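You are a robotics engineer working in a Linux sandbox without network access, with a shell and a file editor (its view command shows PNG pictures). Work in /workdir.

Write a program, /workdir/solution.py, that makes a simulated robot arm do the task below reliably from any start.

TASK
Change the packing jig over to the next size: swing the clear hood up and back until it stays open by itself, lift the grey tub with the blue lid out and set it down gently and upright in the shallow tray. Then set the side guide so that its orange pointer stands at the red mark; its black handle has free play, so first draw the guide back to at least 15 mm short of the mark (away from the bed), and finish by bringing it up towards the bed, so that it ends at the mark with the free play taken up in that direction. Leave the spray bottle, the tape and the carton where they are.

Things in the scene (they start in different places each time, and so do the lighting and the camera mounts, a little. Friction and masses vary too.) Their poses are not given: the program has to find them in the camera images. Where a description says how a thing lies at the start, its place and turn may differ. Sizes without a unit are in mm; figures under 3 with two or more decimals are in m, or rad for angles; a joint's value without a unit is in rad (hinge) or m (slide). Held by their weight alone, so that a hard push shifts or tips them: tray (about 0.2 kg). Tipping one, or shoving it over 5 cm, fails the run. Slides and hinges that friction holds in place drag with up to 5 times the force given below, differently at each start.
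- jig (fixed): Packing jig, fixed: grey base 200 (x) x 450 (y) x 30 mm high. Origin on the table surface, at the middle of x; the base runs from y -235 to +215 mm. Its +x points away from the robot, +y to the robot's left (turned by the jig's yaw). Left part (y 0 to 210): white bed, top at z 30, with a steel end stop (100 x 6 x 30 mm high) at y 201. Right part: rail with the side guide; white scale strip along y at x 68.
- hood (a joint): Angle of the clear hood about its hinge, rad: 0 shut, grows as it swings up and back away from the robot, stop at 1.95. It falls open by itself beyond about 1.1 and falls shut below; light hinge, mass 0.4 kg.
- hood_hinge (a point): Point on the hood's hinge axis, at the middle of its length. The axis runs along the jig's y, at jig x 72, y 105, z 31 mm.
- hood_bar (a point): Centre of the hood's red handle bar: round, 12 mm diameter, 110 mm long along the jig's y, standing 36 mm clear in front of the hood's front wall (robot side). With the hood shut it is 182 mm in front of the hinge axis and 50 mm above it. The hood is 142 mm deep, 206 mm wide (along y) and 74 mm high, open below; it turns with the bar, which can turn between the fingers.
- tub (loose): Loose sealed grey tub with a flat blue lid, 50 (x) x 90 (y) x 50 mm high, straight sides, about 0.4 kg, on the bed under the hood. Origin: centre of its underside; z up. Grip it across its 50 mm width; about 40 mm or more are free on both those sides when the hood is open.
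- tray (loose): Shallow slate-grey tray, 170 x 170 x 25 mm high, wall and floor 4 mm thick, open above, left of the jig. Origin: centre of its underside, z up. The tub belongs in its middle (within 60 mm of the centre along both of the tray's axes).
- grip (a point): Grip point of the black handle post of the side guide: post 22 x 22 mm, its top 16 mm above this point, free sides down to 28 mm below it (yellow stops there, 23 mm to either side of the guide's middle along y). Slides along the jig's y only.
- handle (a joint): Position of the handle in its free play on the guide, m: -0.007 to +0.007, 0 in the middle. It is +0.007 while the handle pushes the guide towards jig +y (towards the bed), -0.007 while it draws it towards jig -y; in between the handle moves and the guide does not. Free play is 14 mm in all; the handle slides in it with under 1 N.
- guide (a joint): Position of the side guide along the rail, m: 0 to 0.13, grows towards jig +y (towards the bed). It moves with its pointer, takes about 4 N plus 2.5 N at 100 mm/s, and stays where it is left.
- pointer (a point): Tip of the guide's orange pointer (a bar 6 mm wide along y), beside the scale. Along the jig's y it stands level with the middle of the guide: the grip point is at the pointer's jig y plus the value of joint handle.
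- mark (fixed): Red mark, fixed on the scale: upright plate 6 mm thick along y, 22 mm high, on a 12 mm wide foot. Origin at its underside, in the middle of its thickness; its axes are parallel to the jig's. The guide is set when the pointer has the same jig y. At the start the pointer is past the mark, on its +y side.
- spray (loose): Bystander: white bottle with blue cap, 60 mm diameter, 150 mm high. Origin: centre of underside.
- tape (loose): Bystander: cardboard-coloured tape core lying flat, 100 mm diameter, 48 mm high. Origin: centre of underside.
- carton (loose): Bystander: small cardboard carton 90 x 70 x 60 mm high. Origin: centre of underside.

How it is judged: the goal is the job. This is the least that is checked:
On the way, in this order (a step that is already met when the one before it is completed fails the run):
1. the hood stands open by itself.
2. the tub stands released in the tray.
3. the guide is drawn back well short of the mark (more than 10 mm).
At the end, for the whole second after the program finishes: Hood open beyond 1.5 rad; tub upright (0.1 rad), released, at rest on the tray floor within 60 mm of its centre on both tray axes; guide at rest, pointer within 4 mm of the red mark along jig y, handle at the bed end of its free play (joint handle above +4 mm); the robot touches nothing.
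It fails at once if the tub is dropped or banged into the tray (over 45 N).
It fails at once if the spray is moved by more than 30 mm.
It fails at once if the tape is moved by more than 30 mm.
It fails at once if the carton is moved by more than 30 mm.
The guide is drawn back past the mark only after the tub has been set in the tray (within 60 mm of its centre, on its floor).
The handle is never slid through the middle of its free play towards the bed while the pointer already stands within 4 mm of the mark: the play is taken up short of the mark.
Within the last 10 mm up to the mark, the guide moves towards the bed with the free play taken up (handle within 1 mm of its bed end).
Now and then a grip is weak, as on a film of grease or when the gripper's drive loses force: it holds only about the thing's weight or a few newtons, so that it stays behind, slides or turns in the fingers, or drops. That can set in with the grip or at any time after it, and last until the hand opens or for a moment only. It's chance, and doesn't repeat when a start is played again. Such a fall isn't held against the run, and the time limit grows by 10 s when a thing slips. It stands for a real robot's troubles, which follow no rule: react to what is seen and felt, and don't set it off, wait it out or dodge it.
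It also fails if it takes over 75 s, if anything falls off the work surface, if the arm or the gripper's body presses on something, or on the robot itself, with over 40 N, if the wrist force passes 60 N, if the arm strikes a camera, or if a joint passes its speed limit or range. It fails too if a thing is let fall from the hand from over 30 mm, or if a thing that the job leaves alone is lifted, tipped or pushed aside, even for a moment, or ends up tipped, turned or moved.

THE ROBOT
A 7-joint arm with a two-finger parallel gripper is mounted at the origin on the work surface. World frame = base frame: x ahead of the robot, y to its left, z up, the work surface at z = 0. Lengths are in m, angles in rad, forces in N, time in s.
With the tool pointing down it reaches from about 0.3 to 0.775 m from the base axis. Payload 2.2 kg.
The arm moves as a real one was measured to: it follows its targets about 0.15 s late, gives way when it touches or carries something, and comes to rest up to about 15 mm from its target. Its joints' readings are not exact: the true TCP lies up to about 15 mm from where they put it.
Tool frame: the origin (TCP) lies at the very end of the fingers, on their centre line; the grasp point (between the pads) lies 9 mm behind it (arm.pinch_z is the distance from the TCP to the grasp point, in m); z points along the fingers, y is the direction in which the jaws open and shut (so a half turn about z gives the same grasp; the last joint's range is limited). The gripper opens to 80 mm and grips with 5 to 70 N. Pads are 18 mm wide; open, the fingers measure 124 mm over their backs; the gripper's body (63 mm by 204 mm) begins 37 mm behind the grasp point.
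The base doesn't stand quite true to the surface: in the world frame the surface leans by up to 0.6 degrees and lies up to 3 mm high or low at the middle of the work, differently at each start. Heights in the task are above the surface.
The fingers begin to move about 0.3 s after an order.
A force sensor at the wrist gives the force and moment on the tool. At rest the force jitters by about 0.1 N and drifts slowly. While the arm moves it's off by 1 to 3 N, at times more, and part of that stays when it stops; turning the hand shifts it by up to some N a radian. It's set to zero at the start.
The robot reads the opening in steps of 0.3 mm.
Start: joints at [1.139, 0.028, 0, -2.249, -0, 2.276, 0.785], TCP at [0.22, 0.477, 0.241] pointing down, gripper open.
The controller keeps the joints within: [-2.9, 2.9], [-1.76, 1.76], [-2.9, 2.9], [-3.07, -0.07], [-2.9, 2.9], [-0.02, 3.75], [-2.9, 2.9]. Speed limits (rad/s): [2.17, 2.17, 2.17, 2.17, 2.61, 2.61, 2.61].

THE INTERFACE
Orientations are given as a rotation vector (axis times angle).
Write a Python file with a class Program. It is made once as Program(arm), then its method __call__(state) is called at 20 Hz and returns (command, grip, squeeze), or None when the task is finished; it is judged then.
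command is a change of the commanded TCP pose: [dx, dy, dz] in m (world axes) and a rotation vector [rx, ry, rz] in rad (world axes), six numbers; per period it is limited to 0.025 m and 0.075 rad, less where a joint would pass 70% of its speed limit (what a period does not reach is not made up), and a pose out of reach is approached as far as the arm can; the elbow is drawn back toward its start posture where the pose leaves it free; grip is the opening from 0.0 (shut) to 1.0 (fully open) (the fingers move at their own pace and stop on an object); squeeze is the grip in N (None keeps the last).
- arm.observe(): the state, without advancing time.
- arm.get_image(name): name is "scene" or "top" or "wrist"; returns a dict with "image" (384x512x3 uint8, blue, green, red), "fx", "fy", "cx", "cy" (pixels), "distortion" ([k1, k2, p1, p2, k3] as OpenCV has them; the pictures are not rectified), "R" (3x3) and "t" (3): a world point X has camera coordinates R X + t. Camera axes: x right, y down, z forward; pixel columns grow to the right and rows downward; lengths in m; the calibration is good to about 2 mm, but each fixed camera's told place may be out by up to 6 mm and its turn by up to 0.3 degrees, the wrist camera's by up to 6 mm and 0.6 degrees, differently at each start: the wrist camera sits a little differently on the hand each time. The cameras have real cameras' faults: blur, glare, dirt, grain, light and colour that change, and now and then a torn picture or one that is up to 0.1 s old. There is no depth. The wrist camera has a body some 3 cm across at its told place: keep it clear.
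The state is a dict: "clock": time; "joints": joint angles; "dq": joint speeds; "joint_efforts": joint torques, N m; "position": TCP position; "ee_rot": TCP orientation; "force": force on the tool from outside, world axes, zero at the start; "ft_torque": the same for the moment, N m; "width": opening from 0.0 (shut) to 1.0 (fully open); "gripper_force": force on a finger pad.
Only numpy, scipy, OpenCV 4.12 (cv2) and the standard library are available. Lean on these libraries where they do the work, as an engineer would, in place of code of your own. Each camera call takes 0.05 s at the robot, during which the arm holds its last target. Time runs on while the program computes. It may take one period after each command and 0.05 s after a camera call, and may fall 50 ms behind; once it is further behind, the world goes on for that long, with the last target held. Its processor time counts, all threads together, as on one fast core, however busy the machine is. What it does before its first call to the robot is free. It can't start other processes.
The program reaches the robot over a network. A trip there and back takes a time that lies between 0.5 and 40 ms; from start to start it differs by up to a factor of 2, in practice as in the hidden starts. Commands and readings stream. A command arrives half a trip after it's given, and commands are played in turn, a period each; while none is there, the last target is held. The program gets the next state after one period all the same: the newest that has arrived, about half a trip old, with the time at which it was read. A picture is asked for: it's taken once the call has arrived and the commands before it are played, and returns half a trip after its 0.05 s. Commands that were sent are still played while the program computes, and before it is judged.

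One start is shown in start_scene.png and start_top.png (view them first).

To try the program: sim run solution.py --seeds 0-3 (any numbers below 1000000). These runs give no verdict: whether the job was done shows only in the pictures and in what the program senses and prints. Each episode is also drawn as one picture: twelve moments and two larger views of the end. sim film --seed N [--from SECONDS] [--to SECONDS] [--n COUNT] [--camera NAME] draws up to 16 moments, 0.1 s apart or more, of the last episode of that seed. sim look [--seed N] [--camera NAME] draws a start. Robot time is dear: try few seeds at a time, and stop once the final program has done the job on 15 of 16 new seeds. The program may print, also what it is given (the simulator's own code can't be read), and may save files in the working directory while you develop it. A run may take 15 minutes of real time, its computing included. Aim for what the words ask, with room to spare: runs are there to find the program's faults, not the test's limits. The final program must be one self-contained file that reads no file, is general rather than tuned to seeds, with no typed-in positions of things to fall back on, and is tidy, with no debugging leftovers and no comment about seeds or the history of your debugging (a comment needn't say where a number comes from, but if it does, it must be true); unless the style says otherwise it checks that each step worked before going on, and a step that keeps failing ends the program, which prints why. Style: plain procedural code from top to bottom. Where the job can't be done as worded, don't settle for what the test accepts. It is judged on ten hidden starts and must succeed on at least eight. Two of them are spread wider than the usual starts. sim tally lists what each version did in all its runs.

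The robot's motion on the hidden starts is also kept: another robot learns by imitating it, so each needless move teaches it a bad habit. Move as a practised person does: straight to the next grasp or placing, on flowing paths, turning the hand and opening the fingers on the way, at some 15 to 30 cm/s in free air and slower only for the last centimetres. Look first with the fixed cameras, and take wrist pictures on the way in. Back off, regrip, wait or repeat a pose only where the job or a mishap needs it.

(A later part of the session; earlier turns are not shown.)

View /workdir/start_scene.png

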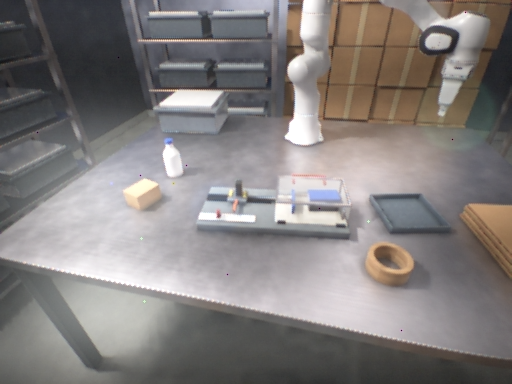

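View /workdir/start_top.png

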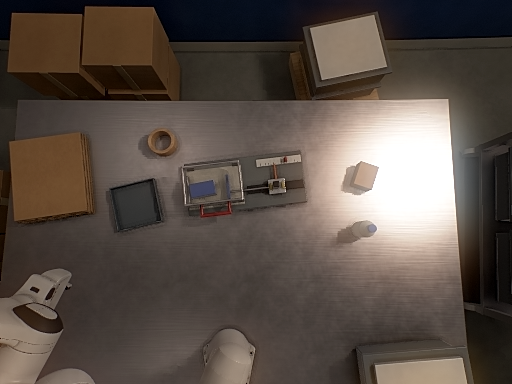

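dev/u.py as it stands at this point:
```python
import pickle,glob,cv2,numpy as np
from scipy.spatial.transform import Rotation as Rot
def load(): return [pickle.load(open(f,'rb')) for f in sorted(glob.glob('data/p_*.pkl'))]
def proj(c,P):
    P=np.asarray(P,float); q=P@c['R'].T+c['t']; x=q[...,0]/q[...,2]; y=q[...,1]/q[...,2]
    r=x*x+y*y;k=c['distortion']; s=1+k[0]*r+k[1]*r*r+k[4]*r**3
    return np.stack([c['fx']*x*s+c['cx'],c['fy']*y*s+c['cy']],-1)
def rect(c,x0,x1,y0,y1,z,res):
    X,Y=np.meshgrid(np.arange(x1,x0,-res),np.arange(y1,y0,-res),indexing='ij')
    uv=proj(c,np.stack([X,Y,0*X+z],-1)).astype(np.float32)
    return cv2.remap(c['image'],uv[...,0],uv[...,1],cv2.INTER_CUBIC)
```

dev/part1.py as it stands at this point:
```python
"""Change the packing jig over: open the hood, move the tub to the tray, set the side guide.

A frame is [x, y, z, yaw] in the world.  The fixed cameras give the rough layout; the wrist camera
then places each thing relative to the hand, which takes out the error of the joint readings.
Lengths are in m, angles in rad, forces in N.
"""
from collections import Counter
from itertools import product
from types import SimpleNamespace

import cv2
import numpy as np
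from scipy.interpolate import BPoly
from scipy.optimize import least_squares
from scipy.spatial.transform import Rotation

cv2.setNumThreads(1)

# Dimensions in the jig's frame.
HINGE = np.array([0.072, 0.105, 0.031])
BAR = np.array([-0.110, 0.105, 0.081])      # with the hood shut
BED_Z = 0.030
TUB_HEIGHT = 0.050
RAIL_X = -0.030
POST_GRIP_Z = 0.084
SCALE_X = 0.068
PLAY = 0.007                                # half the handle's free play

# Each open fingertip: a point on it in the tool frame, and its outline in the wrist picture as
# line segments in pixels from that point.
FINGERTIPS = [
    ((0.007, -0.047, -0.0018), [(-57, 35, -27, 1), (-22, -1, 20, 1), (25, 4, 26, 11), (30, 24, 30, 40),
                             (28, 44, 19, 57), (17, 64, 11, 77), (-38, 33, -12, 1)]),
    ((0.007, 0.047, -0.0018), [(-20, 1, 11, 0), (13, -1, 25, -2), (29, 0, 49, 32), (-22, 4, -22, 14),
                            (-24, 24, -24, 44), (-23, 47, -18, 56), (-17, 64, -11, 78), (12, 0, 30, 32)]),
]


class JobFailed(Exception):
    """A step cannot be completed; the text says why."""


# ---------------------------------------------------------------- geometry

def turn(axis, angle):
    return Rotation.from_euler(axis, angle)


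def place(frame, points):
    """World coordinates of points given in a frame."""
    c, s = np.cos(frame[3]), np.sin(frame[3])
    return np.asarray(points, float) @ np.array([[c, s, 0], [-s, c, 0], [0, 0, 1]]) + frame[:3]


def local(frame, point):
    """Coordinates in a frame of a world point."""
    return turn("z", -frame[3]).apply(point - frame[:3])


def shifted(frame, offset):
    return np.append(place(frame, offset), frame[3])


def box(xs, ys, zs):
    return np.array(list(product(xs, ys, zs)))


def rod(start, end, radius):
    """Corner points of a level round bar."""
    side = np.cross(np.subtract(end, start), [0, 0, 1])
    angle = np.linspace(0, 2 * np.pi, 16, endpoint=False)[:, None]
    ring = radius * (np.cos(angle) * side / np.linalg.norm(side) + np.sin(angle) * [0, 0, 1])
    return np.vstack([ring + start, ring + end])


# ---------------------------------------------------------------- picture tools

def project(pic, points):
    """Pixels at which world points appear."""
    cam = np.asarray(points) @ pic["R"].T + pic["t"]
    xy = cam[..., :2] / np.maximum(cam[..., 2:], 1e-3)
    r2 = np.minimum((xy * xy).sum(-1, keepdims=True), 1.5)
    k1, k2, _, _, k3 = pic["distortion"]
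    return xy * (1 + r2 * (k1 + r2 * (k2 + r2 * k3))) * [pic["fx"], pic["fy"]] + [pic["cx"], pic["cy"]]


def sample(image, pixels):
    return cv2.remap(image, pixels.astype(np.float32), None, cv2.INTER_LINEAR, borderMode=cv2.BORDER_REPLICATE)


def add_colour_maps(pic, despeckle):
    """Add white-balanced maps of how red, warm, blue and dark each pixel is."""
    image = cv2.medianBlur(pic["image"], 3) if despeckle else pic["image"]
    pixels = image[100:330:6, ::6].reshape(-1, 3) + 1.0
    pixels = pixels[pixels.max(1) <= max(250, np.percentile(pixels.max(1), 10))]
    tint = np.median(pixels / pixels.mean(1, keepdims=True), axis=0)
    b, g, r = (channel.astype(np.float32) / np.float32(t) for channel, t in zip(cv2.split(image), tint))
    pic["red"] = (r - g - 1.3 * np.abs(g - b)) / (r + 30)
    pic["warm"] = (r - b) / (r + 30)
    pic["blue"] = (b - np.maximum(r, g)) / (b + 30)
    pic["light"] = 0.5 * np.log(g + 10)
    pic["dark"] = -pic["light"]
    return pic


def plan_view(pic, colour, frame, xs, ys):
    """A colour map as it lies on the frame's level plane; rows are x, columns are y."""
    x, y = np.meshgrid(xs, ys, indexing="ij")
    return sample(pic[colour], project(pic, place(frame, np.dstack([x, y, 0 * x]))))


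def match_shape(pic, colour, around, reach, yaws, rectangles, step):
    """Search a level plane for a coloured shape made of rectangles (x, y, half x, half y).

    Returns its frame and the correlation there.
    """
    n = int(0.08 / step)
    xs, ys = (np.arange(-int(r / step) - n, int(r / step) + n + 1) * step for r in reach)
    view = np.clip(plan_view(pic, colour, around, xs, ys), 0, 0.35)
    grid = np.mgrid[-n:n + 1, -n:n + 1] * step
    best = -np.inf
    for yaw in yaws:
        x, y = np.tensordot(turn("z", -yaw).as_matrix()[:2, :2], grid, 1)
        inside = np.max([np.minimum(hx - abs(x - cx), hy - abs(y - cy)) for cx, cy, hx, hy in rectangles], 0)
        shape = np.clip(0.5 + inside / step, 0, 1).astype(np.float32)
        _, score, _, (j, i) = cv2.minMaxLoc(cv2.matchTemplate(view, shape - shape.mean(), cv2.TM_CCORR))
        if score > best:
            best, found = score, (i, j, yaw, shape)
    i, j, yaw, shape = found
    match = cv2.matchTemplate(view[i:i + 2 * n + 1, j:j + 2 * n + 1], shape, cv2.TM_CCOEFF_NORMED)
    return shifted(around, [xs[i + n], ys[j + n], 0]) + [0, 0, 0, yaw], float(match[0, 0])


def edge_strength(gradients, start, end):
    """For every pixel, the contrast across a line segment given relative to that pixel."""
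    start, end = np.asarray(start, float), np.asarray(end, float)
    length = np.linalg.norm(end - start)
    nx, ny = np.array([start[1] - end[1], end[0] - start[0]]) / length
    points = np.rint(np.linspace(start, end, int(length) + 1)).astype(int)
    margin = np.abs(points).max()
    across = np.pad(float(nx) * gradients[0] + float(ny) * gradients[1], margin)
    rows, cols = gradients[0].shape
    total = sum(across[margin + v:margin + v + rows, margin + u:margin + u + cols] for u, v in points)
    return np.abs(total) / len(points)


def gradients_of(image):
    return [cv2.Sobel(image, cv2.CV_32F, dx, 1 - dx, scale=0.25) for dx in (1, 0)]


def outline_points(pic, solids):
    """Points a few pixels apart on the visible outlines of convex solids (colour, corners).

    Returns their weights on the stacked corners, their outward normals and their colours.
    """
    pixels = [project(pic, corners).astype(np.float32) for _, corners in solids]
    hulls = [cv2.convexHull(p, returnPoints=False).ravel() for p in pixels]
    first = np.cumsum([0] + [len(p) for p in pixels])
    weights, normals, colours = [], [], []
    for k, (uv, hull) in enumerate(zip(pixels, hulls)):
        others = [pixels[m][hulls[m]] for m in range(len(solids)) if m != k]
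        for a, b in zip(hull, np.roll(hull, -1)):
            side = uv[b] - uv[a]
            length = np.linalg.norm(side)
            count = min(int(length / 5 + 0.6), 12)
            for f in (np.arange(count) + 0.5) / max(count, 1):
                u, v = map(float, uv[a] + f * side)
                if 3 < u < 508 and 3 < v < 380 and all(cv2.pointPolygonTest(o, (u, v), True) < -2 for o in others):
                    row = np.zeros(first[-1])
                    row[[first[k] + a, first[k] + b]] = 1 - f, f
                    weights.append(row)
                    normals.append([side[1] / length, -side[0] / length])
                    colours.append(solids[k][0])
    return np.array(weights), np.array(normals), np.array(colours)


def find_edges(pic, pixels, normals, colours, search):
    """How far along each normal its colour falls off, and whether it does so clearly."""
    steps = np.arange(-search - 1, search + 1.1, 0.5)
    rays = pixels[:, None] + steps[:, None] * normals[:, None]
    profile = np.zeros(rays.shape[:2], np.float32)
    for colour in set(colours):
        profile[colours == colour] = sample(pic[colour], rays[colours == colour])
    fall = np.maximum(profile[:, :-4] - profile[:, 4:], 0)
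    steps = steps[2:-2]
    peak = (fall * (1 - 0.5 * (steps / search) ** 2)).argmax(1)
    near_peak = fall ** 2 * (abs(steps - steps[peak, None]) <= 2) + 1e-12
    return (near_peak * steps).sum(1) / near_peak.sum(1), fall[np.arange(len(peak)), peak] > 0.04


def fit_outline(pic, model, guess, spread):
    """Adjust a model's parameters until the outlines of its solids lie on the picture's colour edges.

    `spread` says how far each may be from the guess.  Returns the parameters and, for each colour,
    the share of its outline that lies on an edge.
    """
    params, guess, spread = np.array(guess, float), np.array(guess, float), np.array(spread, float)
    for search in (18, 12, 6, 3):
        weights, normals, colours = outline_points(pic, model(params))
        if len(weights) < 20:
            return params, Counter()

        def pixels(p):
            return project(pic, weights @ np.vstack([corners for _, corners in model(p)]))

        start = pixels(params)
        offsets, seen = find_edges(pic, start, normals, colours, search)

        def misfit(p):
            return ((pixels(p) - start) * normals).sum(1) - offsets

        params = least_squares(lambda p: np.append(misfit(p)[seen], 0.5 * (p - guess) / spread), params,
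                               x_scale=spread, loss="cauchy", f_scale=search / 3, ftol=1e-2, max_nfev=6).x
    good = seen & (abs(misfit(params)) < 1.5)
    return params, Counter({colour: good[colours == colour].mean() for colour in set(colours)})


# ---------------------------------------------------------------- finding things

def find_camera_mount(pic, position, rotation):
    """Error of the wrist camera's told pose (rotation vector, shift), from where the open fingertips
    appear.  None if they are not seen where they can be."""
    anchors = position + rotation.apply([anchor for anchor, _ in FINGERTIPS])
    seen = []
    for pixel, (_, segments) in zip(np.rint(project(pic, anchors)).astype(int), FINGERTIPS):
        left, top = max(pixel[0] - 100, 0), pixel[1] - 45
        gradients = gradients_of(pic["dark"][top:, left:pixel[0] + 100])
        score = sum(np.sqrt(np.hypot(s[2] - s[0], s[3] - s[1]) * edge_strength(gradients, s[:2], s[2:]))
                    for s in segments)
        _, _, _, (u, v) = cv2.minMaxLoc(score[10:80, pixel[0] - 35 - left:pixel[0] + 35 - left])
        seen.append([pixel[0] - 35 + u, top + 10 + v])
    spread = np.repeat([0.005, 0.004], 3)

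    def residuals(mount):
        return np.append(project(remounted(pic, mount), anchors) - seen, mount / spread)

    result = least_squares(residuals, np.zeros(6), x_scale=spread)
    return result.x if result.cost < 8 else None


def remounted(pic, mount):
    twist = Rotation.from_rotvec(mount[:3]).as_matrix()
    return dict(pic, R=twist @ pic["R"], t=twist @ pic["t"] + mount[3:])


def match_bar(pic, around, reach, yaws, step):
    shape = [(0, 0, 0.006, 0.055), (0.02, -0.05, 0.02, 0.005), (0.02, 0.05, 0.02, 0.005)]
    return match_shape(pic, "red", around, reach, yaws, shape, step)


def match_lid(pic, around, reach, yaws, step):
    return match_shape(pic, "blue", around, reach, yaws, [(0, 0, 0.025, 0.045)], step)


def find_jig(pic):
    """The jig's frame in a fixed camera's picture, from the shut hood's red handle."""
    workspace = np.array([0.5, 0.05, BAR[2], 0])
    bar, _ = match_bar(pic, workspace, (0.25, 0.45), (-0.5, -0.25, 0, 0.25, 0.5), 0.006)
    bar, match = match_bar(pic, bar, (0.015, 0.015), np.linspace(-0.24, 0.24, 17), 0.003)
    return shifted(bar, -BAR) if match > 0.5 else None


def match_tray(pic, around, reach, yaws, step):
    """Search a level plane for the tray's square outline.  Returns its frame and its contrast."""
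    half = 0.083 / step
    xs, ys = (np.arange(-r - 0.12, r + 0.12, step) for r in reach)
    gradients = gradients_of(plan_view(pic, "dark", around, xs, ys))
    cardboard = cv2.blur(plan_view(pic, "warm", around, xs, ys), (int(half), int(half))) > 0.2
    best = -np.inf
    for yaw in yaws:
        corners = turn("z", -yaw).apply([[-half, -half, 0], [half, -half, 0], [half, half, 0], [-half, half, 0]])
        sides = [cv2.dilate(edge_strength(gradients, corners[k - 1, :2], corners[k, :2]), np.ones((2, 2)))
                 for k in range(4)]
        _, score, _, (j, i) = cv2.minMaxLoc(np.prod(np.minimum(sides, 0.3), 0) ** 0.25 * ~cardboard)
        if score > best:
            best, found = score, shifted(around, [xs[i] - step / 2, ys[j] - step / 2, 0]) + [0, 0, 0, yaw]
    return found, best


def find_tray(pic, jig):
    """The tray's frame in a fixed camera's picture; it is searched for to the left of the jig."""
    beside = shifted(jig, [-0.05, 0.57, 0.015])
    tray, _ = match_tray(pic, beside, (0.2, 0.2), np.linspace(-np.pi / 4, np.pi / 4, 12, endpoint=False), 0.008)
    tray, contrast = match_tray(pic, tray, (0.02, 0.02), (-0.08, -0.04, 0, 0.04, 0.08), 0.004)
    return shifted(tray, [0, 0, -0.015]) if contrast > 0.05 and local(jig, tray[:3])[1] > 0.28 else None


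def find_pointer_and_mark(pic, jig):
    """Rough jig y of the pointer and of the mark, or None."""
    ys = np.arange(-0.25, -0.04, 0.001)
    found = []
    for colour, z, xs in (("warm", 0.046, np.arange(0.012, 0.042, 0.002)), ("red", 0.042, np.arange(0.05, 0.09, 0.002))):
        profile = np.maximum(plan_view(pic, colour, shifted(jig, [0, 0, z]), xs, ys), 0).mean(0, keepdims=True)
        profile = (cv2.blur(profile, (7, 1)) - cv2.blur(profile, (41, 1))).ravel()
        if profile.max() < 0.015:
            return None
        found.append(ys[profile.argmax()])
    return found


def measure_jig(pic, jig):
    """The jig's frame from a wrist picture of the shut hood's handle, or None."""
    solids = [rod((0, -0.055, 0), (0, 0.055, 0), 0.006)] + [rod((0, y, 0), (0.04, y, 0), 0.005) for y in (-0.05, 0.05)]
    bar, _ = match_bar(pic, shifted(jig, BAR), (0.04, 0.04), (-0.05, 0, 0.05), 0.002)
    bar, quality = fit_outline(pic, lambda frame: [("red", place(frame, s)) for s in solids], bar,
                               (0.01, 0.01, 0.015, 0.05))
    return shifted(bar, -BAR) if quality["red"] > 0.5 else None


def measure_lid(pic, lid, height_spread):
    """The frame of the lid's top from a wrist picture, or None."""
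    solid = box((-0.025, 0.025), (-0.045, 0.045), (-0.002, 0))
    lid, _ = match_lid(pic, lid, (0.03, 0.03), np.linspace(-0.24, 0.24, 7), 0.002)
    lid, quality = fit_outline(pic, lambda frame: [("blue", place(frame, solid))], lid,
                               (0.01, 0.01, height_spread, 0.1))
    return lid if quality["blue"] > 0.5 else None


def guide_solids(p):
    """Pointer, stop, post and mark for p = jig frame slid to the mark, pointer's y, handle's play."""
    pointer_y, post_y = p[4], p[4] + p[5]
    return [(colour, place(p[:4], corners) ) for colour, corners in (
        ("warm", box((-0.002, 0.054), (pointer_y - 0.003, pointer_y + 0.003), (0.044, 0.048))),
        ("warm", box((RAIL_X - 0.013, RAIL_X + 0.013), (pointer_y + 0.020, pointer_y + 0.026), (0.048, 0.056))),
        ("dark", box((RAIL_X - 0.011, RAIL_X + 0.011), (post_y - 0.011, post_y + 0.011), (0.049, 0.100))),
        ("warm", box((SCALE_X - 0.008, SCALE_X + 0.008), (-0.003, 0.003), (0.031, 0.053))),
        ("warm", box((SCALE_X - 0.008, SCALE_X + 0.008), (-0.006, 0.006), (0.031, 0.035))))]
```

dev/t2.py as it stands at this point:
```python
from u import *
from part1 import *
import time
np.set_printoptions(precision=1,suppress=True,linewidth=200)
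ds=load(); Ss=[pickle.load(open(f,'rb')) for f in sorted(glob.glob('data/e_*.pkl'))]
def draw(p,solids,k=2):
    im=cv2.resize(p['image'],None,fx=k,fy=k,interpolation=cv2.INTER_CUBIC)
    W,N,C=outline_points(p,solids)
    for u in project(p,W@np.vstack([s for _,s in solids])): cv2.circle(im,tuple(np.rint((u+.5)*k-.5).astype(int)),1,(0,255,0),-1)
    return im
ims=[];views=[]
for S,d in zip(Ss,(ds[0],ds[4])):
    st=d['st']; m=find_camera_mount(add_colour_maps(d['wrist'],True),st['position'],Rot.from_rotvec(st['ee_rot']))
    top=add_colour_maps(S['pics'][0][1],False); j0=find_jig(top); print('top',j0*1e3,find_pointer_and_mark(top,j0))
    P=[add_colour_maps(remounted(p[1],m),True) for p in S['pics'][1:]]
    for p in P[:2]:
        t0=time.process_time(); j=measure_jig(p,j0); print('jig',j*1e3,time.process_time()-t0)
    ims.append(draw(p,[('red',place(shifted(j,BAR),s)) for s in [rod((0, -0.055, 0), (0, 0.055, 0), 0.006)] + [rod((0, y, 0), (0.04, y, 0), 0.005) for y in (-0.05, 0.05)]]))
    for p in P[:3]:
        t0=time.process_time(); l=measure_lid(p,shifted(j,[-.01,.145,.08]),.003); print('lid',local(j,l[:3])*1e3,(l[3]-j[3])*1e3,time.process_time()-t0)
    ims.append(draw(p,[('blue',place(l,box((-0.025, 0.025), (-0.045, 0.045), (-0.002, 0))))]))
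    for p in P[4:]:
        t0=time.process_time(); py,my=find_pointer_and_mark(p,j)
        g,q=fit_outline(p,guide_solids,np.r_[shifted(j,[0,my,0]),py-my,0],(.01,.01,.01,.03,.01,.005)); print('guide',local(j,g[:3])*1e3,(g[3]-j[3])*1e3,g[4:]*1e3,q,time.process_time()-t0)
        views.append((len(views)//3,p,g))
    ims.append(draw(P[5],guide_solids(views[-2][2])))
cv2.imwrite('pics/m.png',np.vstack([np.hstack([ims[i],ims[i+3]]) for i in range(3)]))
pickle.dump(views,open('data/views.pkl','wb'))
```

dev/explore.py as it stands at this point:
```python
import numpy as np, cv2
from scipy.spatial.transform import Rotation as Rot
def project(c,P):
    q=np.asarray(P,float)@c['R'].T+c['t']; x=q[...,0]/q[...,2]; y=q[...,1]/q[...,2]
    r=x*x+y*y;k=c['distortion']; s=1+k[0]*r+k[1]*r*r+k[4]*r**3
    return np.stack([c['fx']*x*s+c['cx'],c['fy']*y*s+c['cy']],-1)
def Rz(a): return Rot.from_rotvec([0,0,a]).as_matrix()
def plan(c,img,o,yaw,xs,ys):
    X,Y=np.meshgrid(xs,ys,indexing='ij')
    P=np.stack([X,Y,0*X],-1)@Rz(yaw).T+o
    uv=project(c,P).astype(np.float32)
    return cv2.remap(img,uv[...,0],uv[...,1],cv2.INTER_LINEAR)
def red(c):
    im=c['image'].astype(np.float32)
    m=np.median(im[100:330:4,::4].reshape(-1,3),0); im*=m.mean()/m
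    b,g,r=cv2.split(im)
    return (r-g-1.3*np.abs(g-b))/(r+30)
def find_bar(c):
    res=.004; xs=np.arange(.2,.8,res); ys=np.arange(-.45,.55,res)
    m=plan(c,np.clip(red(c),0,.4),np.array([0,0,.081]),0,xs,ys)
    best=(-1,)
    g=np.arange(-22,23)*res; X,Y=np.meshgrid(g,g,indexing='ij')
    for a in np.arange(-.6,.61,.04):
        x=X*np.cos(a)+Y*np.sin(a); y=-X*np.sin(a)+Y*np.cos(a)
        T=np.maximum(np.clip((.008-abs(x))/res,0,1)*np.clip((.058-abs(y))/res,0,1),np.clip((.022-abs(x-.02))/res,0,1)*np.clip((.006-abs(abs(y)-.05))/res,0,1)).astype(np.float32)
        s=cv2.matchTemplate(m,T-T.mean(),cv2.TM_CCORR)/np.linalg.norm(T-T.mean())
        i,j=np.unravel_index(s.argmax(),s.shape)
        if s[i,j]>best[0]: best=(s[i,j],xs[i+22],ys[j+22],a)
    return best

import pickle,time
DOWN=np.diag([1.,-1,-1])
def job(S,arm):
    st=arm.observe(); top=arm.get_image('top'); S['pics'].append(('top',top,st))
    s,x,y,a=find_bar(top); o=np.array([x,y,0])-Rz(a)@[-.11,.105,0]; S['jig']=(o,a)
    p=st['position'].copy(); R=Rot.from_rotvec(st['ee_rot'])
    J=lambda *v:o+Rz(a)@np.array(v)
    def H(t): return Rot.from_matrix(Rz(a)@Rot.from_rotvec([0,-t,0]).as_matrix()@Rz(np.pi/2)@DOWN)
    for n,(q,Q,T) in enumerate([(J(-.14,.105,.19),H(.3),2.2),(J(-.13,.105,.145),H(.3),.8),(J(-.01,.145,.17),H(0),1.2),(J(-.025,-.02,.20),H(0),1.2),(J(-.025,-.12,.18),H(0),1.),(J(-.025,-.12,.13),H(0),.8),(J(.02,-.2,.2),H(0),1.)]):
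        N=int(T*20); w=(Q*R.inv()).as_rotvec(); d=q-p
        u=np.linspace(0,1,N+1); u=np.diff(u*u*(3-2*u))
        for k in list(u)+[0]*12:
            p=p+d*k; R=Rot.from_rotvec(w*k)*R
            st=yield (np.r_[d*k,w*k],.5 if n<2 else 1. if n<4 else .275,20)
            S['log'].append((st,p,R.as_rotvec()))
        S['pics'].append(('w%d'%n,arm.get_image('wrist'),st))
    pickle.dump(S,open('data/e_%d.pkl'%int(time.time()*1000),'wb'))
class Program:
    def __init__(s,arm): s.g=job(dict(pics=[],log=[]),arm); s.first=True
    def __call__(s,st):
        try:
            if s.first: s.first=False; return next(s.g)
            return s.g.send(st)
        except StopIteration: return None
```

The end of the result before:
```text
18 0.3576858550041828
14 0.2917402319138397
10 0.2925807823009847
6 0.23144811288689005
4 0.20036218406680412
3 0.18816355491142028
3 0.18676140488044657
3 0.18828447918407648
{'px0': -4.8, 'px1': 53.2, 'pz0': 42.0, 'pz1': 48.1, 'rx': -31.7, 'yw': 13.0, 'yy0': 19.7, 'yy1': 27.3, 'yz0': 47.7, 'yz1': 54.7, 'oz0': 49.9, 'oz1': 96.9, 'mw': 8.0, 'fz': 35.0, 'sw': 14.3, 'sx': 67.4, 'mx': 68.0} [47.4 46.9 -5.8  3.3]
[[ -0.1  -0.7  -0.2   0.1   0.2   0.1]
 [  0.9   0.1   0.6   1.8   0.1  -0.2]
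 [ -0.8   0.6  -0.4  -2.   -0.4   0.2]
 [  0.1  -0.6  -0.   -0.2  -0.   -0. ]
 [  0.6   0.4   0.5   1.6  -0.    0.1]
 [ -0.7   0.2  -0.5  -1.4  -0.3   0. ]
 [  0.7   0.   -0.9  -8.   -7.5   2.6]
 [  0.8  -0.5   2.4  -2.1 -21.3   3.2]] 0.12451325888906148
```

```bash
cd /workdir; python3 - <<'E'
s=open('dev/part1.py').read()
s=s[:s.index('def guide_solids')]+'''def guide_solids(p):
    """Pointer, stop, post and mark; p is the jig's frame slid to the mark, the pointer's y in it, and
    the handle's place in its play."""
    pointer_y, post_y = p[4], p[4] + p[5]
    return [(colour, place(p[:4], corners)) for colour, corners in (
        ("warm", box((-0.005, 0.053), (pointer_y - 0.003, pointer_y + 0.003), (0.042, 0.048))),
        ("warm", box((RAIL_X - 0.013, RAIL_X + 0.013), (pointer_y + 0.0195, pointer_y + 0.0273), (0.048, 0.0545))),
        ("dark", box((RAIL_X - 0.011, RAIL_X + 0.011), (post_y - 0.011, post_y + 0.011), (0.050, 0.097))),
        ("red", box((SCALE_X - 0.008, SCALE_X + 0.008), (-0.003, 0.003), (0.031, 0.053))),
        ("red", box((SCALE_X - 0.008, SCALE_X + 0.008), (-0.006, 0.006), (0.031, 0.035))))]
'''
s=s.replace('RAIL_X = -0.030','RAIL_X = -0.032').replace('POST_GRIP_Z = 0.084','POST_GRIP_Z = 0.082').replace('(-0.045, 0.045), (-0.002, 0))','(-0.045, 0.045), (-0.008, 0))').replace('''    pic["light"] = 0.5 * np.log(g + 10)
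    pic["dark"] = -pic["light"]
''','''    pic["dark"] = -0.5 * np.log(g + 10)
''')
open('dev/part1.py','w').write(s)
e=open('dev/explore.py').read()
a=e.index('    for n,(q,Q,T)'); b=e.index("    pickle.dump")
e=e[:a]+'''    q=J(-.14,.105,.19); w=(H(.3)*R.inv()).as_rotvec(); d=q-p
    u=np.linspace(0,1,45); u=np.diff(u*u*(3-2*u))
    for k in u: st=yield (np.r_[d*k,w*k],.5,20)
    for n in range(36):
        for k in range(2): st=yield (np.r_[0,.005*(1 if (n+1)//3%2 else -1),0,0,0,0],.5,20)
        pic=arm.get_image('wrist'); S['pics'].append((st,pic,arm.observe()))
'''+e[b:].replace('data/e_','data/s_')
open('dev/stale.py','w').write(e)
E
python3 dev/t2.py; sim run dev/stale.py --seeds 2-3 | grep seed
cat > dev/t3.py <<'E'
from u import *
from part1 import *
np.set_printoptions(precision=1,suppress=True,linewidth=200)
for f in sorted(glob.glob('data/s_*.pkl')):
    S=pickle.load(open(f,'rb')); j0=find_jig(add_colour_maps(S['pics'][0][1],False))
    for a,p,b in S['pics'][1:]:
        j=measure_jig(add_colour_maps(p,True),j0); tcp=lambda s:s['position']+Rot.from_rotvec(s['ee_rot']).apply([0.07456,0.0123,-0.0932])
        c=-p['R'].T@p['t']
        print('%.2f %.2f'%(a['clock'],b['clock']),None if j is None else j*1e3,'told-before %.1f told-after %.1f'%((c-tcp(a))[1]*1e3,(c-tcp(b))[1]*1e3))
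E
python3 dev/t3.py
```

```text
top [ 540.  -122.2    0.  -130. ] [np.float64(-0.10399999999999987), np.float64(-0.1479999999999999)]
jig [ 539.5 -127.6    7.9 -144.6] 0.02596845400000003
jig [ 539.9 -126.8    8.  -144.2] 0.025986055999999813
lid [ -9.7 146.3  80.1] -82.39781946490268 0.014102625000000035
lid [ -9.3 147.3  80. ] -80.74145636821045 0.013527681000000014
lid [ -9.1 145.7  82.3] -80.77145598072663 0.01519250900000002
guide [   3.9 -154.7   -0.7] 0.161124900983467 [47.6 -5.8] Counter({np.str_('red'): np.float64(1.0), np.str_('warm'): np.float64(0.9818181818181818), np.str_('dark'): np.float64(0.6904761904761905)}) 0.020541324000000083
guide [   4.6 -153.4    0.4] -0.33209246697690764 [47.4 -6. ] Counter({np.str_('red'): np.float64(1.0), np.str_('warm'): np.float64(1.0), np.str_('dark'): np.float64(0.6440677966101694)}) 0.02175692600000012
guide [   2.8 -153.4   -1.1] -3.8013965403666807 [47.7 -5.3] Counter({np.str_('red'): np.float64(1.0), np.str_('warm'): np.float64(1.0), np.str_('dark'): np.float64(0.6046511627906976)}) 0.020097132999999934
top [618.4  10.3   0.  100. ] [np.float64(-0.11899999999999988), np.float64(-0.16299999999999992)]
jig [624.9   0.2   6.3 102.6] 0.017487138999999985
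jig [625.2   1.2   6.3 103.6] 0.017448397000000115
lid [ -9.5 142.4  79.7] 5.828271500315715 0.014548706000000022
lid [ -9.4 143.4  80. ] 7.018294769973246 0.013461600999999934
lid [ -8.7 140.1  81.8] -0.16316875274713372 0.013876529000000026
guide [   1.9 -173.7   -0.1] -7.552742443090926 [47.3  3.6] Counter({np.str_('red'): np.float64(1.0), np.str_('warm'): np.float64(1.0), np.str_('dark'): np.float64(0.6666666666666666)}) 0.01832441100000004
guide [   2.5 -172.5    1.1] -5.9431165176247465 [47.4  3.2] Counter({np.str_('warm'): np.float64(0.9830508474576272), np.str_('red'): np.float64(0.9565217391304348), np.str_('dark'): np.float64(0.4576271186440678)}) 0.019494872999999968
guide [   0.8 -172.4   -1. ] -10.290846801803518 [47.2  4.4] Counter({np.str_('red'): np.float64(1.0), np.str_('warm'): np.float64(1.0), np.str_('dark'): np.float64(0.6097560975609756)}) 0.019119710000000012
seed 2: ran (10.62 s)
seed 3: ran (10.07 s)
seed 2 drawn, picture: /workdir/pics/film_27_2.png
seed 3 drawn, picture: /workdir/pics/film_27_3.png
2.37 2.45 [591.9 -81.9   5.8   2.5] told-before -0.8 told-after 2.2
2.55 2.63 [592.3 -81.5   5.9   5.4] told-before -1.2 told-after 2.9
2.73 2.82 [592.1 -81.5   6.    3.8] told-before -1.0 told-after 0.2
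2.92 2.99 [592.2 -81.2   6.4   6.2] told-before 1.7 told-after -3.3
3.09 3.17 [592.  -81.6   6.2   3.7] told-before 1.2 told-after -2.7
3.27 3.36 [591.9 -81.8   6.2   2.8] told-before 0.9 told-after 0.3
3.46 3.54 [592.1 -81.4   6.5   4.3] told-before -1.6 told-after 3.6
3.64 3.72 [592.5 -81.4   6.3   6.6] told-before -1.1 told-after 2.1
3.82 3.90 [592.6 -81.2   6.2   7.8] told-before -1.0 told-after 0.4
4.00 4.08 [592.4 -81.4   6.4   5.8] told-before 1.5 told-after -3.7
4.18 4.27 [592.2 -81.6   6.4   4.4] told-before 1.2 told-after -2.7
4.37 4.44 [592.  -81.8   6.5   2.7] told-before 0.9 told-after 0.0
4.54 4.62 [592.2 -81.5   6.7   5. ] told-before -1.6 told-after 3.7
4.72 4.81 [592.4 -81.6   6.4   5.3] told-before -1.1 told-after 2.5
4.91 4.99 [592.6 -81.4   6.4   6.3] told-before -1.0 told-after 0.2
5.09 5.17 [592.4 -81.5   6.5   5.5] told-before 1.4 told-after -2.9
5.27 5.35 [592.3 -81.5   6.6   5.2] told-before 1.4 told-after -3.2
5.45 5.53 [592.  -81.8   6.8   2.5] told-before 1.0 told-after 0.3
5.63 5.72 [592.3 -81.4   6.9   5.6] told-before -1.5 told-after 3.4
5.82 5.89 [592.6 -81.5   6.4   6.7] told-before -1.1 told-after 2.2
5.99 6.08 [592.7 -81.4   6.4   6.9] told-before -1.1 told-after 0.4
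6.17 6.26 [592.5 -81.6   6.5   5.3] told-before 1.3 told-after -3.4
6.36 6.43 [592.3 -81.7   6.7   4.4] told-before 1.3 told-after -2.5
6.53 6.61 [592.2 -81.7   6.9   4. ] told-before 1.1 told-after -0.3
6.71 6.79 [592.4 -81.5   6.9   5.9] told-before -1.6 told-after 3.7
6.89 6.97 [592.6 -81.6   6.6   6. ] told-before -1.2 told-after 2.6
7.08 7.15 [592.7 -81.5   6.6   6. ] told-before -0.9 told-after 0.3
7.25 7.33 [592.5 -81.6   6.7   5.6] told-before 1.4 told-after -2.9
7.42 7.51 [593.1 -82.2   3.2   2.7] told-before 1.4 told-after -3.2
7.61 7.69 [592.  -82.1   6.8   2. ] told-before 1.0 told-after 0.1
7.79 7.87 [592.4 -81.5   7.    6.2] told-before -1.4 told-after 2.9
7.97 8.04 [592.5 -81.6   6.8   5.5] told-before -1.3 told-after 2.5
8.14 8.22 [592.7 -81.5   6.6   6.2] told-before -1.1 told-after 0.3
8.32 8.41 [592.6 -81.7   6.6   5.6] told-before 1.3 told-after -3.2
8.51 8.58 [592.3 -81.9   6.9   3.4] told-before 1.3 told-after -2.4
8.68 8.76 [592.2 -81.9   7.    3.4] told-before 1.1 told-after -0.4
2.38 2.48 [ 569.3 -104.3    5.6 -129.7] told-before -1.6 told-after 2.3
2.58 2.67 [ 569.6 -104.     5.8 -128.3] told-before -1.7 told-after 2.0
2.77 2.86 [ 569.8 -103.9    5.9 -127.9] told-before -1.7 told-after 0.2
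2.96 3.05 [ 570.8 -104.3    2.  -127.8] told-before 2.8 told-after -3.0
3.15 3.25 [ 569.7 -104.     5.9 -128.5] told-before 1.8 told-after -2.3
3.35 3.45 [ 569.5 -104.2    5.9 -129.8] told-before 1.5 told-after 0.6
3.55 3.64 [ 569.7 -103.8    6.2 -127.1] told-before -2.4 told-after 2.6
3.74 3.83 [ 569.7 -104.1    6.  -128.7] told-before -1.7 told-after 2.0
3.93 4.03 [ 569.9 -103.9    6.1 -127.9] told-before -1.6 told-after 0.3
4.12 4.22 [ 569.6 -104.1    6.2 -129.5] told-before 2.4 told-after -3.4
4.33 4.42 [ 569.5 -104.2    6.1 -130.1] told-before 1.8 told-after -2.3
4.53 4.62 [ 569.7 -104.2    6.1 -129.1] told-before 1.5 told-after 0.3
4.72 4.81 [ 569.6 -104.     6.4 -128.4] told-before -2.5 told-after 2.7
4.91 5.00 [ 569.8 -104.1    6.2 -128.3] told-before -1.7 told-after 1.9
5.10 5.20 [ 569.9 -103.9    6.3 -127.6] told-before -1.8 told-after 0.1
5.30 5.40 [ 569.9 -103.9    6.4 -127.3] told-before 2.1 told-after -3.0
5.50 5.59 [ 569.7 -104.1    6.4 -128.9] told-before 1.8 told-after -2.1
5.69 5.78 [ 569.9 -105.     3.7 -132.4] told-before 1.8 told-after 0.0
5.88 5.97 [ 569.7 -104.     6.4 -127.7] told-before -2.5 told-after 2.7
6.08 6.17 [ 569.8 -104.2    6.3 -128.6] told-before -1.8 told-after 2.4
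6.28 6.38 [ 569.9 -104.1    6.3 -128.1] told-before -1.6 told-after -0.2
6.47 6.57 [ 570.1 -104.     6.3 -127. ] told-before 2.0 told-after -2.4
6.67 6.76 [ 569.8 -104.     6.5 -128.2] told-before 2.0 told-after -2.2
6.86 6.95 [ 569.8 -104.2    6.3 -128.4] told-before 1.8 told-after -0.0
7.05 7.15 [ 569.7 -104.1    6.4 -128.8] told-before -2.3 told-after 3.2
7.25 7.35 [ 569.8 -104.     6.6 -127.8] told-before 2.0 told-after 6.0
7.45 7.54 [ 569.9 -104.1    6.4 -128.5] told-before -1.6 told-after 0.0
7.64 7.73 [ 570.  -104.1    6.4 -127.8] told-before 2.1 told-after -2.6
7.83 7.92 [ 569.9 -104.     6.5 -127.6] told-before 2.0 told-after -2.2
8.03 8.12 [ 569.8 -104.2    6.4 -128.2] told-before 1.7 told-after 0.2
8.22 8.32 [ 569.8 -104.1    6.5 -128.1] told-before -2.1 told-after 2.9
8.43 8.52 [ 569.8 -104.2    6.4 -128.4] told-before -1.8 told-after 2.0
8.62 8.71 [ 569.9 -104.1    6.5 -128.4] told-before -1.7 told-after 0.2
8.81 8.90 [ 570.  -104.1    6.5 -127.6] told-before 2.1 told-after -2.5
9.00 9.10 [ 569.8 -104.1    6.5 -128.3] told-before 2.0 told-after -2.6
9.20 9.30 [ 569.7 -104.3    6.5 -129. ] told-before 1.5 told-after 0.3
```

```bash
cd /workdir; python3 - <<'E'
s=open('dev/part1.py').read()
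s=s.replace('from scipy.interpolate import BPoly','from scipy.interpolate import BSpline').replace('from collections import Counter','from collections import Counter, deque')
s=s.replace('''# Each open fingertip''','''# The hand and its motion.
PERIOD = 0.05
FULL_OPENING = 0.080
ACCELERATION = 0.7
FREE_SPEED = 0.28
LOOK_SPEED = 0.07                           # while passing the place where a wrist picture is taken
UP = np.array([0.0, 0.0, 1.0])
ATTEMPTS = 4

# Each open fingertip''')
s+='''

def measure_guide(pic, guide):
    """Guide parameters (see guide_solids) from a wrist picture, or None."""
    rough = find_pointer_and_mark(pic, guide[:4], np.arange(-0.08, 0.13, 0.001))
    if rough is None:
        return None
    pointer_y, mark_y = rough
    guess = np.append(shifted(guide, [0, mark_y, 0]), [pointer_y - mark_y, 0])
    guide, quality = fit_outline(pic, guide_solids, guess, (0.005, 0.005, 0.005, 0.02, 0.005, 0.005))
    return guide if min(quality["warm"], quality["red"]) > 0.5 else None
'''
s=s.replace('''def find_pointer_and_mark(pic, jig):
    """Rough jig y of the pointer and of the mark, or None."""
    ys = np.arange(-0.25, -0.04, 0.001)
''','''def find_pointer_and_mark(pic, jig, ys):
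    """Those of `ys` along the jig at which the pointer and the mark stand, roughly, or None."""
''')
open('dev/part1.py','w').write(s)
E
cat > dev/part2.py <<'E'


# ---------------------------------------------------------------- driving the arm
# Whatever takes robot time is a generator: it yields one command a period and is sent the new state.

def start_robot(arm):
    """The record of the arm that all steps share.  `position` and `rotation` are the planned pose,
    `trail` its last few values, and `trim` what is added to it so that the arm really gets there."""
    state = arm.observe()
    pose = state["position"].copy(), Rotation.from_rotvec(state["ee_rot"])
    return SimpleNamespace(arm=arm, state=state, position=pose[0], rotation=pose[1], sent=pose,
                           trail=deque([pose] * 5, maxlen=5), trim=np.zeros(6), speed=0.0,
                           opening=FULL_OPENING, squeeze=20.0, tare=np.zeros(3), mount=np.zeros(6))


def force(robot):
    return robot.state["force"] - robot.tare


def width(robot):
    return robot.state["width"] * FULL_OPENING


def hand_rotation(yaw, lean=0.0):
    """Fingers down, jaws along the x of a frame with this yaw, camera on its +y side; `lean` tips the
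    fingers towards its +x."""
    return turn("z", yaw) * turn("y", -lean) * turn("z", np.pi / 2) * turn("x", np.pi)


def due_position(robot):
    """Where the arm should be by now, as it follows its targets late."""
    return 0.6 * robot.trail[0][0] + 0.4 * robot.trail[1][0]


def command(robot, position, rotation, give=(), untrimmed=()):
    """Aim for a pose for one period.  The arm's lasting error is trimmed out, except along the
    `untrimmed` axes; along the `give` axes the hand yields to the force it feels instead."""
    (old_position, old_rotation), state = robot.trail[0], robot.state
    pace = np.linalg.norm(robot.position - old_position) / (4 * PERIOD)
    spin = (robot.rotation * old_rotation.inv()).magnitude() / (4 * PERIOD)
    shift = 0.13 / (1 + (pace / 0.12) ** 2) * (due_position(robot) - state["position"])
    twist = 0.08 / (1 + (spin / 0.1) ** 2) * (old_rotation * Rotation.from_rotvec(state["ee_rot"]).inv()).as_rotvec()
    for axis in (*give, *untrimmed):
        shift -= (shift @ axis) * axis
    for axis in give:
        felt = force(robot) @ axis
        shift += 6e-5 * (felt - np.clip(felt, -2.5, 2.5)) * axis
    limit = np.repeat([0.025, 0.06], 3)
    robot.trim = np.clip(robot.trim + np.append(shift, twist), -limit, limit)
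    target = position + robot.trim[:3], Rotation.from_rotvec(robot.trim[3:]) * rotation
    change = np.append(target[0] - robot.sent[0], (target[1] * robot.sent[1].inv()).as_rotvec())
    robot.position, robot.rotation, robot.sent = position, rotation, target
    robot.trail.append((position, rotation))
    robot.state = yield change, robot.opening / FULL_OPENING, robot.squeeze


def follow(robot, points, rotation, speed, end_speed=0.0, slow=(0.0, 0.0), stop=None, give=None):
    """Run along a dense path while turning the hand to `rotation`.

    `slow` is (distance, speed) for the last stretch; `give` returns the axes to yield along.  Returns
    False if `stop` or an unexpected contact ended the move early.
    """
    gaps = np.maximum(np.linalg.norm(np.diff(points, axis=0), axis=1), 1e-7)
    run = np.append(0, np.cumsum(gaps))
    start, twist = robot.rotation, (rotation * robot.rotation.inv()).as_rotvec()
    heading = np.diff(points, axis=0) / gaps[:, None]
    bend = np.pad(np.linalg.norm(np.diff(heading, axis=0), axis=1) / gaps[1:], 1)
    speed = min(speed, 0.6 * run[-1] / (np.linalg.norm(twist) + 1e-6))
    limit = np.minimum(speed, np.sqrt(1.5 * ACCELERATION / (bend + 1e-6)))
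    limit[run > run[-1] - slow[0]] = min(slow[1], speed)
    limit[0], limit[-1] = min(robot.speed, speed), min(end_speed, speed)
    pace = np.sqrt((limit[:, None] ** 2 + 2 * ACCELERATION * abs(run - run[:, None])).min(0))
    clock = np.append(0, np.cumsum(2 * gaps / (pace[1:] + pace[:-1])))
    robot.speed = 0.0
    for now in np.linspace(0, clock[-1], int(clock[-1] / PERIOD) + 2)[1:]:
        done = min(np.interp(now, clock, run) / (0.92 * run[-1]), 1)
        position = np.array([np.interp(now, clock, coordinate) for coordinate in points.T])
        facing = Rotation.from_rotvec(twist * done * done * (3 - 2 * done)) * start
        yield from command(robot, position, facing, give() if give else ())
        if (stop and stop()) or (np.linalg.norm(force(robot)) > 18 and force(robot) @ (position - due_position(robot)) < 0):
            yield from command(robot, due_position(robot), robot.rotation)
            return False
    robot.speed = pace[-1]
    return True


def move(robot, waypoints, rotation, speed=FREE_SPEED, **options):
    """Move to the last waypoint on a smooth curve that rounds off the others."""
    corners = np.vstack([robot.position, *waypoints])
    degree = min(len(corners) - 1, 2)
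    knots = np.pad(np.linspace(0, 1, len(corners) - degree + 1), degree, mode="edge")
    points = BSpline(knots, corners, degree)(np.linspace(0, 1, 150))
    return (yield from follow(robot, points, rotation, speed, **options))


def travel(robot, waypoints, rotation, **options):
    """A move through free air, where any contact is a failure."""
    if not (yield from move(robot, waypoints, rotation, **options)):
        raise JobFailed("the hand met an obstacle on its way")


def hold(robot, periods, **options):
    robot.speed = 0.0
    for _ in range(periods):
        yield from command(robot, robot.position, robot.rotation, **options)


def grasp(robot, squeeze, expected_width):
    """Close the fingers, letting the thing centre the hand.  True if they stop at its width."""
    robot.opening, robot.squeeze = 0.0, squeeze
    yield from hold(robot, 5)
    robot.tare = robot.state["force"].copy()
    widths = [width(robot)] * 2
    while len(widths) < 30 and (widths[-2] - widths[-1] > 0.0005 or widths[0] - widths[-1] < 0.002):
        yield from hold(robot, 1, give=[robot.rotation.apply([0, 1, 0])])
        widths.append(width(robot))
    return abs(width(robot) - expected_width) < 0.005


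def release(robot, opening, clearance=0.010):
    """Open the fingers until they are clear of the thing; the next move starts where the hand is."""
    robot.opening, clear = opening, min(width(robot) + clearance, opening - 0.002)
    for _ in range(30):
        yield from hold(robot, 1, untrimmed=np.eye(3))
        if width(robot) >= clear:
            return
    raise JobFailed("the fingers do not open")


def take_picture(robot, camera):
    pic = add_colour_maps(robot.arm.get_image(camera), despeckle=camera == "wrist")
    return remounted(pic, robot.mount) if camera == "wrist" else pic


def look(robot, measure, cameras=("wrist",) * 3):
    """Take pictures, one camera after the other, until `measure` makes something of one."""
    for camera in cameras:
        result = measure(take_picture(robot, camera))
        clock, robot.state = robot.state["clock"], robot.arm.observe()
        robot.trail.extend([robot.trail[-1]] * round((robot.state["clock"] - clock) / PERIOD))
        if result is not None:
            return result
    return None


def must_see(robot, what, measure, cameras=("wrist",) * 4):
    result = look(robot, measure, cameras)
    if result is None:
        raise JobFailed(f"cannot make out {what}")
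    return result


# ---------------------------------------------------------------- the hood

def bar_position(jig, angle):
    return place(jig, HINGE + turn("y", angle).apply(BAR - HINGE))


def hood_seen_open(pic, jig):
    """True if the red bar shows where it is with the hood at its stop, else None."""
    around = np.append(bar_position(jig, 1.93), jig[3])
    _, match = match_shape(pic, "red", around, (0.04, 0.025), [0], [(0, 0, 0.008, 0.055)], 0.004)
    return match > 0.4 or None


def open_hood(robot, jig):
    """Swing the hood open by its bar.  Returns the jig's frame as the wrist camera measured it."""
    lean, opening = 0.35, 0.036     # leaning keeps the hand off the hood and the end of the swing in reach
    way_in = []
    for _ in range(ATTEMPTS):
        rotation = hand_rotation(jig[3], lean)
        back = rotation.apply([0, 0, -1])
        bar = place(jig, BAR)
        robot.opening = opening
        yield from travel(robot, [*way_in, bar + 0.12 * back, bar + 0.06 * back], rotation, end_speed=LOOK_SPEED)
        jig = must_see(robot, "the hood's handle", lambda pic: measure_jig(pic, jig))

        rotation = hand_rotation(jig[3], lean)
        tip = -robot.arm.pinch_z * back
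        bar = place(jig, BAR)
        arrived = yield from move(robot, [bar + 0.03 * back, bar + tip], rotation, 0.12, slow=(0.012, 0.05))
        if arrived and (yield from grasp(robot, 25, 0.012)):
            def held_axes():
                spoke = robot.state["position"] - tip - place(jig, HINGE)
                return spoke / np.linalg.norm(spoke), turn("z", jig[3]).apply([0, 1, 0])

            arc = np.array([bar_position(jig, angle) + tip for angle in np.linspace(0, 1.88, 100)])
            yield from follow(robot, arc, rotation, 0.2, slow=(0.015, 0.06), give=held_axes,
                              stop=lambda: width(robot) < 0.006)
        yield from release(robot, opening, 0.014)
        if look(robot, lambda pic: hood_seen_open(pic, jig), ("scene", "top", "scene")):
            return jig
        print("the hood is not open, taking its bar again")
        way_in = [robot.position + 0.06 * back]
    raise JobFailed("the hood does not stay open")


# ---------------------------------------------------------------- the tub

def move_tub(robot, jig, lid, tray):
    """Carry the tub from the bed to the middle of the tray."""
    depth = 0.016 + robot.arm.pinch_z           # of the fingertips below the top of the lid
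    rotation = hand_rotation(lid[3])
    above_hood = robot.position + 0.05 * robot.rotation.apply([0, 0, -1])
    yield from travel(robot, [above_hood, [*lid[:2], above_hood[2]], lid[:3] + 0.06 * UP], rotation,
                      end_speed=LOOK_SPEED, stop=lambda: open_when_clear(robot, above_hood))
    lid = must_see(robot, "the tub", lambda pic: measure_lid(pic, lid, 0.003))
    rotation = hand_rotation(lid[3])
    yield from move(robot, [lid[:3] + 0.02 * UP, lid[:3] - depth * UP], rotation, 0.14, slow=(0.012, 0.06))
    yield from grasp(robot, 45, 0.05)
    floor = place(tray, [0, 0, 0.004 + TUB_HEIGHT - depth])
    high = jig[2] + 0.13
    yield from move(robot, [robot.position + 0.02 * UP, [*robot.position[:2], high], [*floor[:2], high], floor + 0.04 * UP, floor + 0.008 * UP],
                    rotation, 0.24, end_speed=0.025, slow=(0.02, 0.06))
    carried = force(robot)[2]
    yield from move(robot, [floor - 0.015 * UP], rotation, 0.025, stop=lambda: force(robot)[2] > carried + 3.5)
    yield from release(robot, FULL_OPENING)
    look(robot, lambda pic: 1)


def open_when_clear(robot, point):
    if np.linalg.norm(robot.position[:2] - point[:2]) > 0.03:
        robot.opening = FULL_OPENING


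# ---------------------------------------------------------------- the guide

def slide(robot, guide, distance, top_speed):
    """Move the held handle along the rail until the hand has really gone `distance`, however much the
    arm gives way under the drag.  False if the handle is lost or jams."""
    across, along = turn("z", guide[3]).apply([[1, 0, 0], [0, np.sign(distance), 0]])
    goal = robot.state["position"] @ along + abs(distance)
    speed = 0.0
    for _ in range(120):
        left = goal - robot.state["position"] @ along
        if left < 0.0005:
            return True
        if width(robot) < 0.017 or np.linalg.norm(force(robot)) > 45:
            return False
        unplanned = left - (robot.position - due_position(robot)) @ along
        speed = np.clip(5 * unplanned + 0.002, 0, min(top_speed, speed + 0.5 * ACCELERATION * PERIOD))
        yield from command(robot, robot.position + speed * PERIOD * along, robot.rotation,
                           give=(across, UP), untrimmed=[along])
    return False


def set_guide(robot, guide):
    def post(height):
        return place(guide, [RAIL_X, guide[4] + guide[5], POST_GRIP_Z - robot.arm.pinch_z + height])

    def measured():
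        return must_see(robot, "the pointer and the mark", lambda pic: measure_guide(pic, guide))

    high = guide[2] + 0.17
    rotation = hand_rotation(guide[3])
    yield from travel(robot, [robot.position + 0.02 * UP, [*robot.position[:2], high], [*post(0)[:2], high], post(0.06)],
                      rotation, end_speed=LOOK_SPEED)
    robot.opening = 0.05
    guide = measured()
    rotation = hand_rotation(guide[3])
    yield from move(robot, [post(0.035), post(0)], rotation, 0.12, slow=(0.012, 0.06))
    yield from grasp(robot, 70, 0.022)
    yield from slide(robot, guide, -(guide[4] + guide[5] + PLAY + 0.022), 0.09)
    guide = measured()
    yield from slide(robot, guide, PLAY - guide[4] - guide[5] - 0.003, 0.05)
    for _ in range(3):
        guide = measured()
        if guide[4] > -0.001:
            break
        yield from slide(robot, guide, -guide[4], 0.02)
    yield from release(robot, 0.05)
    yield from travel(robot, [robot.position + 0.07 * UP], rotation)
    guide = measured()


# ---------------------------------------------------------------- the job

def job(arm):
    robot = start_robot(arm)
    pose = robot.position, robot.rotation
    robot.mount = must_see(robot, "the fingertips", lambda pic: find_camera_mount(pic, *pose))

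    def survey(pic):
        jig = find_jig(pic)
        return jig, find_tray(pic, jig), find_pointer_and_mark(pic, jig, np.arange(-0.25, -0.04, 0.001)), match_lid(pic, shifted(jig, [0, 0.11, 0.08]), (0.06, 0.08), [0], 0.004)[0]

    seen_jig, tray, (pointer_y, mark_y), lid = must_see(robot, "the jig", survey, ("top", "top", "scene"))
    jig = yield from open_hood(robot, seen_jig)
    lid = shifted(jig, local(seen_jig, lid[:3]))
    tray[:3] += place(jig, BAR) - place(seen_jig, BAR)
    yield from move_tub(robot, jig, lid, tray)
    yield from set_guide(robot, np.append(shifted(jig, [0, mark_y, 0]), [pointer_y - mark_y, 0]))


class Program:
    def __init__(self, arm):
        self.steps = job(arm)
        self.started = False

    def __call__(self, state):
        sent, self.started = state if self.started else None, True
        try:
            return self.steps.send(sent)
        except StopIteration:
            return None
        except JobFailed as reason:
            print("Stopped:", reason)
            return None
E
cat > dev/trace.py <<'E'

# ---- development tracing (appended to the solution for test runs only)
import pickle, time
np.set_printoptions(precision=1, suppress=True, linewidth=200)
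LOG = dict(ticks=[], pics=[], events=[])
R = {}
_sr = start_robot
def start_robot(arm):
    R['r'] = _sr(arm); return R['r']
_tp = take_picture
def take_picture(robot, camera):
    p = _tp(robot, camera)
    LOG['pics'].append((robot.state['clock'], camera, {k: p[k] for k in ('image','fx','fy','cx','cy','distortion','R','t')}))
    return p
def _wrap(name):
    f = globals()[name]
    def g(*a, **k):
        r = f(*a, **k)
        q = r * 1e3 if isinstance(r, np.ndarray) else r
        print('%.2f' % R['r'].state['clock'], name, q, LOG.pop('q', ''))
        LOG['events'].append((len(LOG['pics']) - 1, name, [x for x in a[1:] if not callable(x)], r))
        return r
    globals()[name] = g
_fo = fit_outline
def fit_outline(*a, **k):
    r = _fo(*a, **k); LOG['q'] = ' '.join('%s=%.2f' % x for x in sorted(r[1].items())); return r
for n in ('measure_jig', 'measure_lid', 'measure_guide', 'hood_seen_open'): _wrap(n)
_P = Program
class Program(_P):
    def __call__(self, state):
        out = _P.__call__(self, state); r = R['r']
        LOG['ticks'].append((state, r.position.copy(), r.rotation.as_rotvec(), r.trim.copy(), r.opening, r.tare.copy()))
        if out is None:
            f = 'data/r_%d.pkl' % int(time.time() * 1000); pickle.dump(LOG, open(f, 'wb')); print(f)
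        return out
E
cat > dev/show.py <<'E'
import sys; from u import *
np.set_printoptions(precision=1,suppress=True,linewidth=220)
L=pickle.load(open(sys.argv[1],'rb')); t0,t1,k=[float(x) for x in sys.argv[2:5]]
for st,p,r,tr,op,tare in L['ticks'][::int(k)]:
    if t0<=st['clock']<=t1: print('%5.2f'%st['clock'],'plan',p*1e3,'err',(st['position']-p)*1e3,'rot',((Rot.from_rotvec(st['ee_rot'])*Rot.from_rotvec(r).inv()).as_rotvec()*1e3).round().astype(int),'trim',tr[:3]*1e3,'F',st['force']-tare,'w %.1f/%.0f g%.0f'%(st['width']*80,op*1e3,st['gripper_force']))
E
cat dev/part1.py dev/part2.py dev/trace.py > dev/run.py; sim run dev/run.py --seeds 0
```

```text
seed 0: ran (25.07 s)
  peaks (forces smoothed over 0.04 s; joint_speed as a share of its limit): {'wrist_N': 14.18, 'joint_speed': 0.44}
  printed:
    2.39 measure_jig [ 539.3 -126.4    8.1 -144.3] red=1.00
    6.72 hood_seen_open True 
    8.11 measure_lid None blue=0.50
    8.18 measure_lid [ 552.2   17.9   90.2 -224.7] blue=0.88
    16.20 measure_guide [ 522.2 -280.2    7.4 -140.7   47.6   -6.2] dark=0.67 red=1.00 warm=0.95
    19.12 measure_guide [ 524.1 -277.5    9.6 -144.3  -22.9    6.6] dark=0.10 red=0.90 warm=0.98
    21.16 measure_guide [ 523.9 -277.3    9.2 -141.2  -18.1    5.8] dark=0.45 red=0.93 warm=0.97
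    22.44 measure_guide [ 523.6 -277.3    9.5 -142.2    0.6    1.7] dark=0.42 red=0.96 warm=0.97
    23.67 measure_guide [ 522.1 -278.9    7.9 -150.3    0.8    6.9] dark=0.28 red=1.00 warm=1.00
    data/r_1799215478969.pkl
seed 0 drawn, picture: /workdir/pics/film_28_0.png
1 run
```

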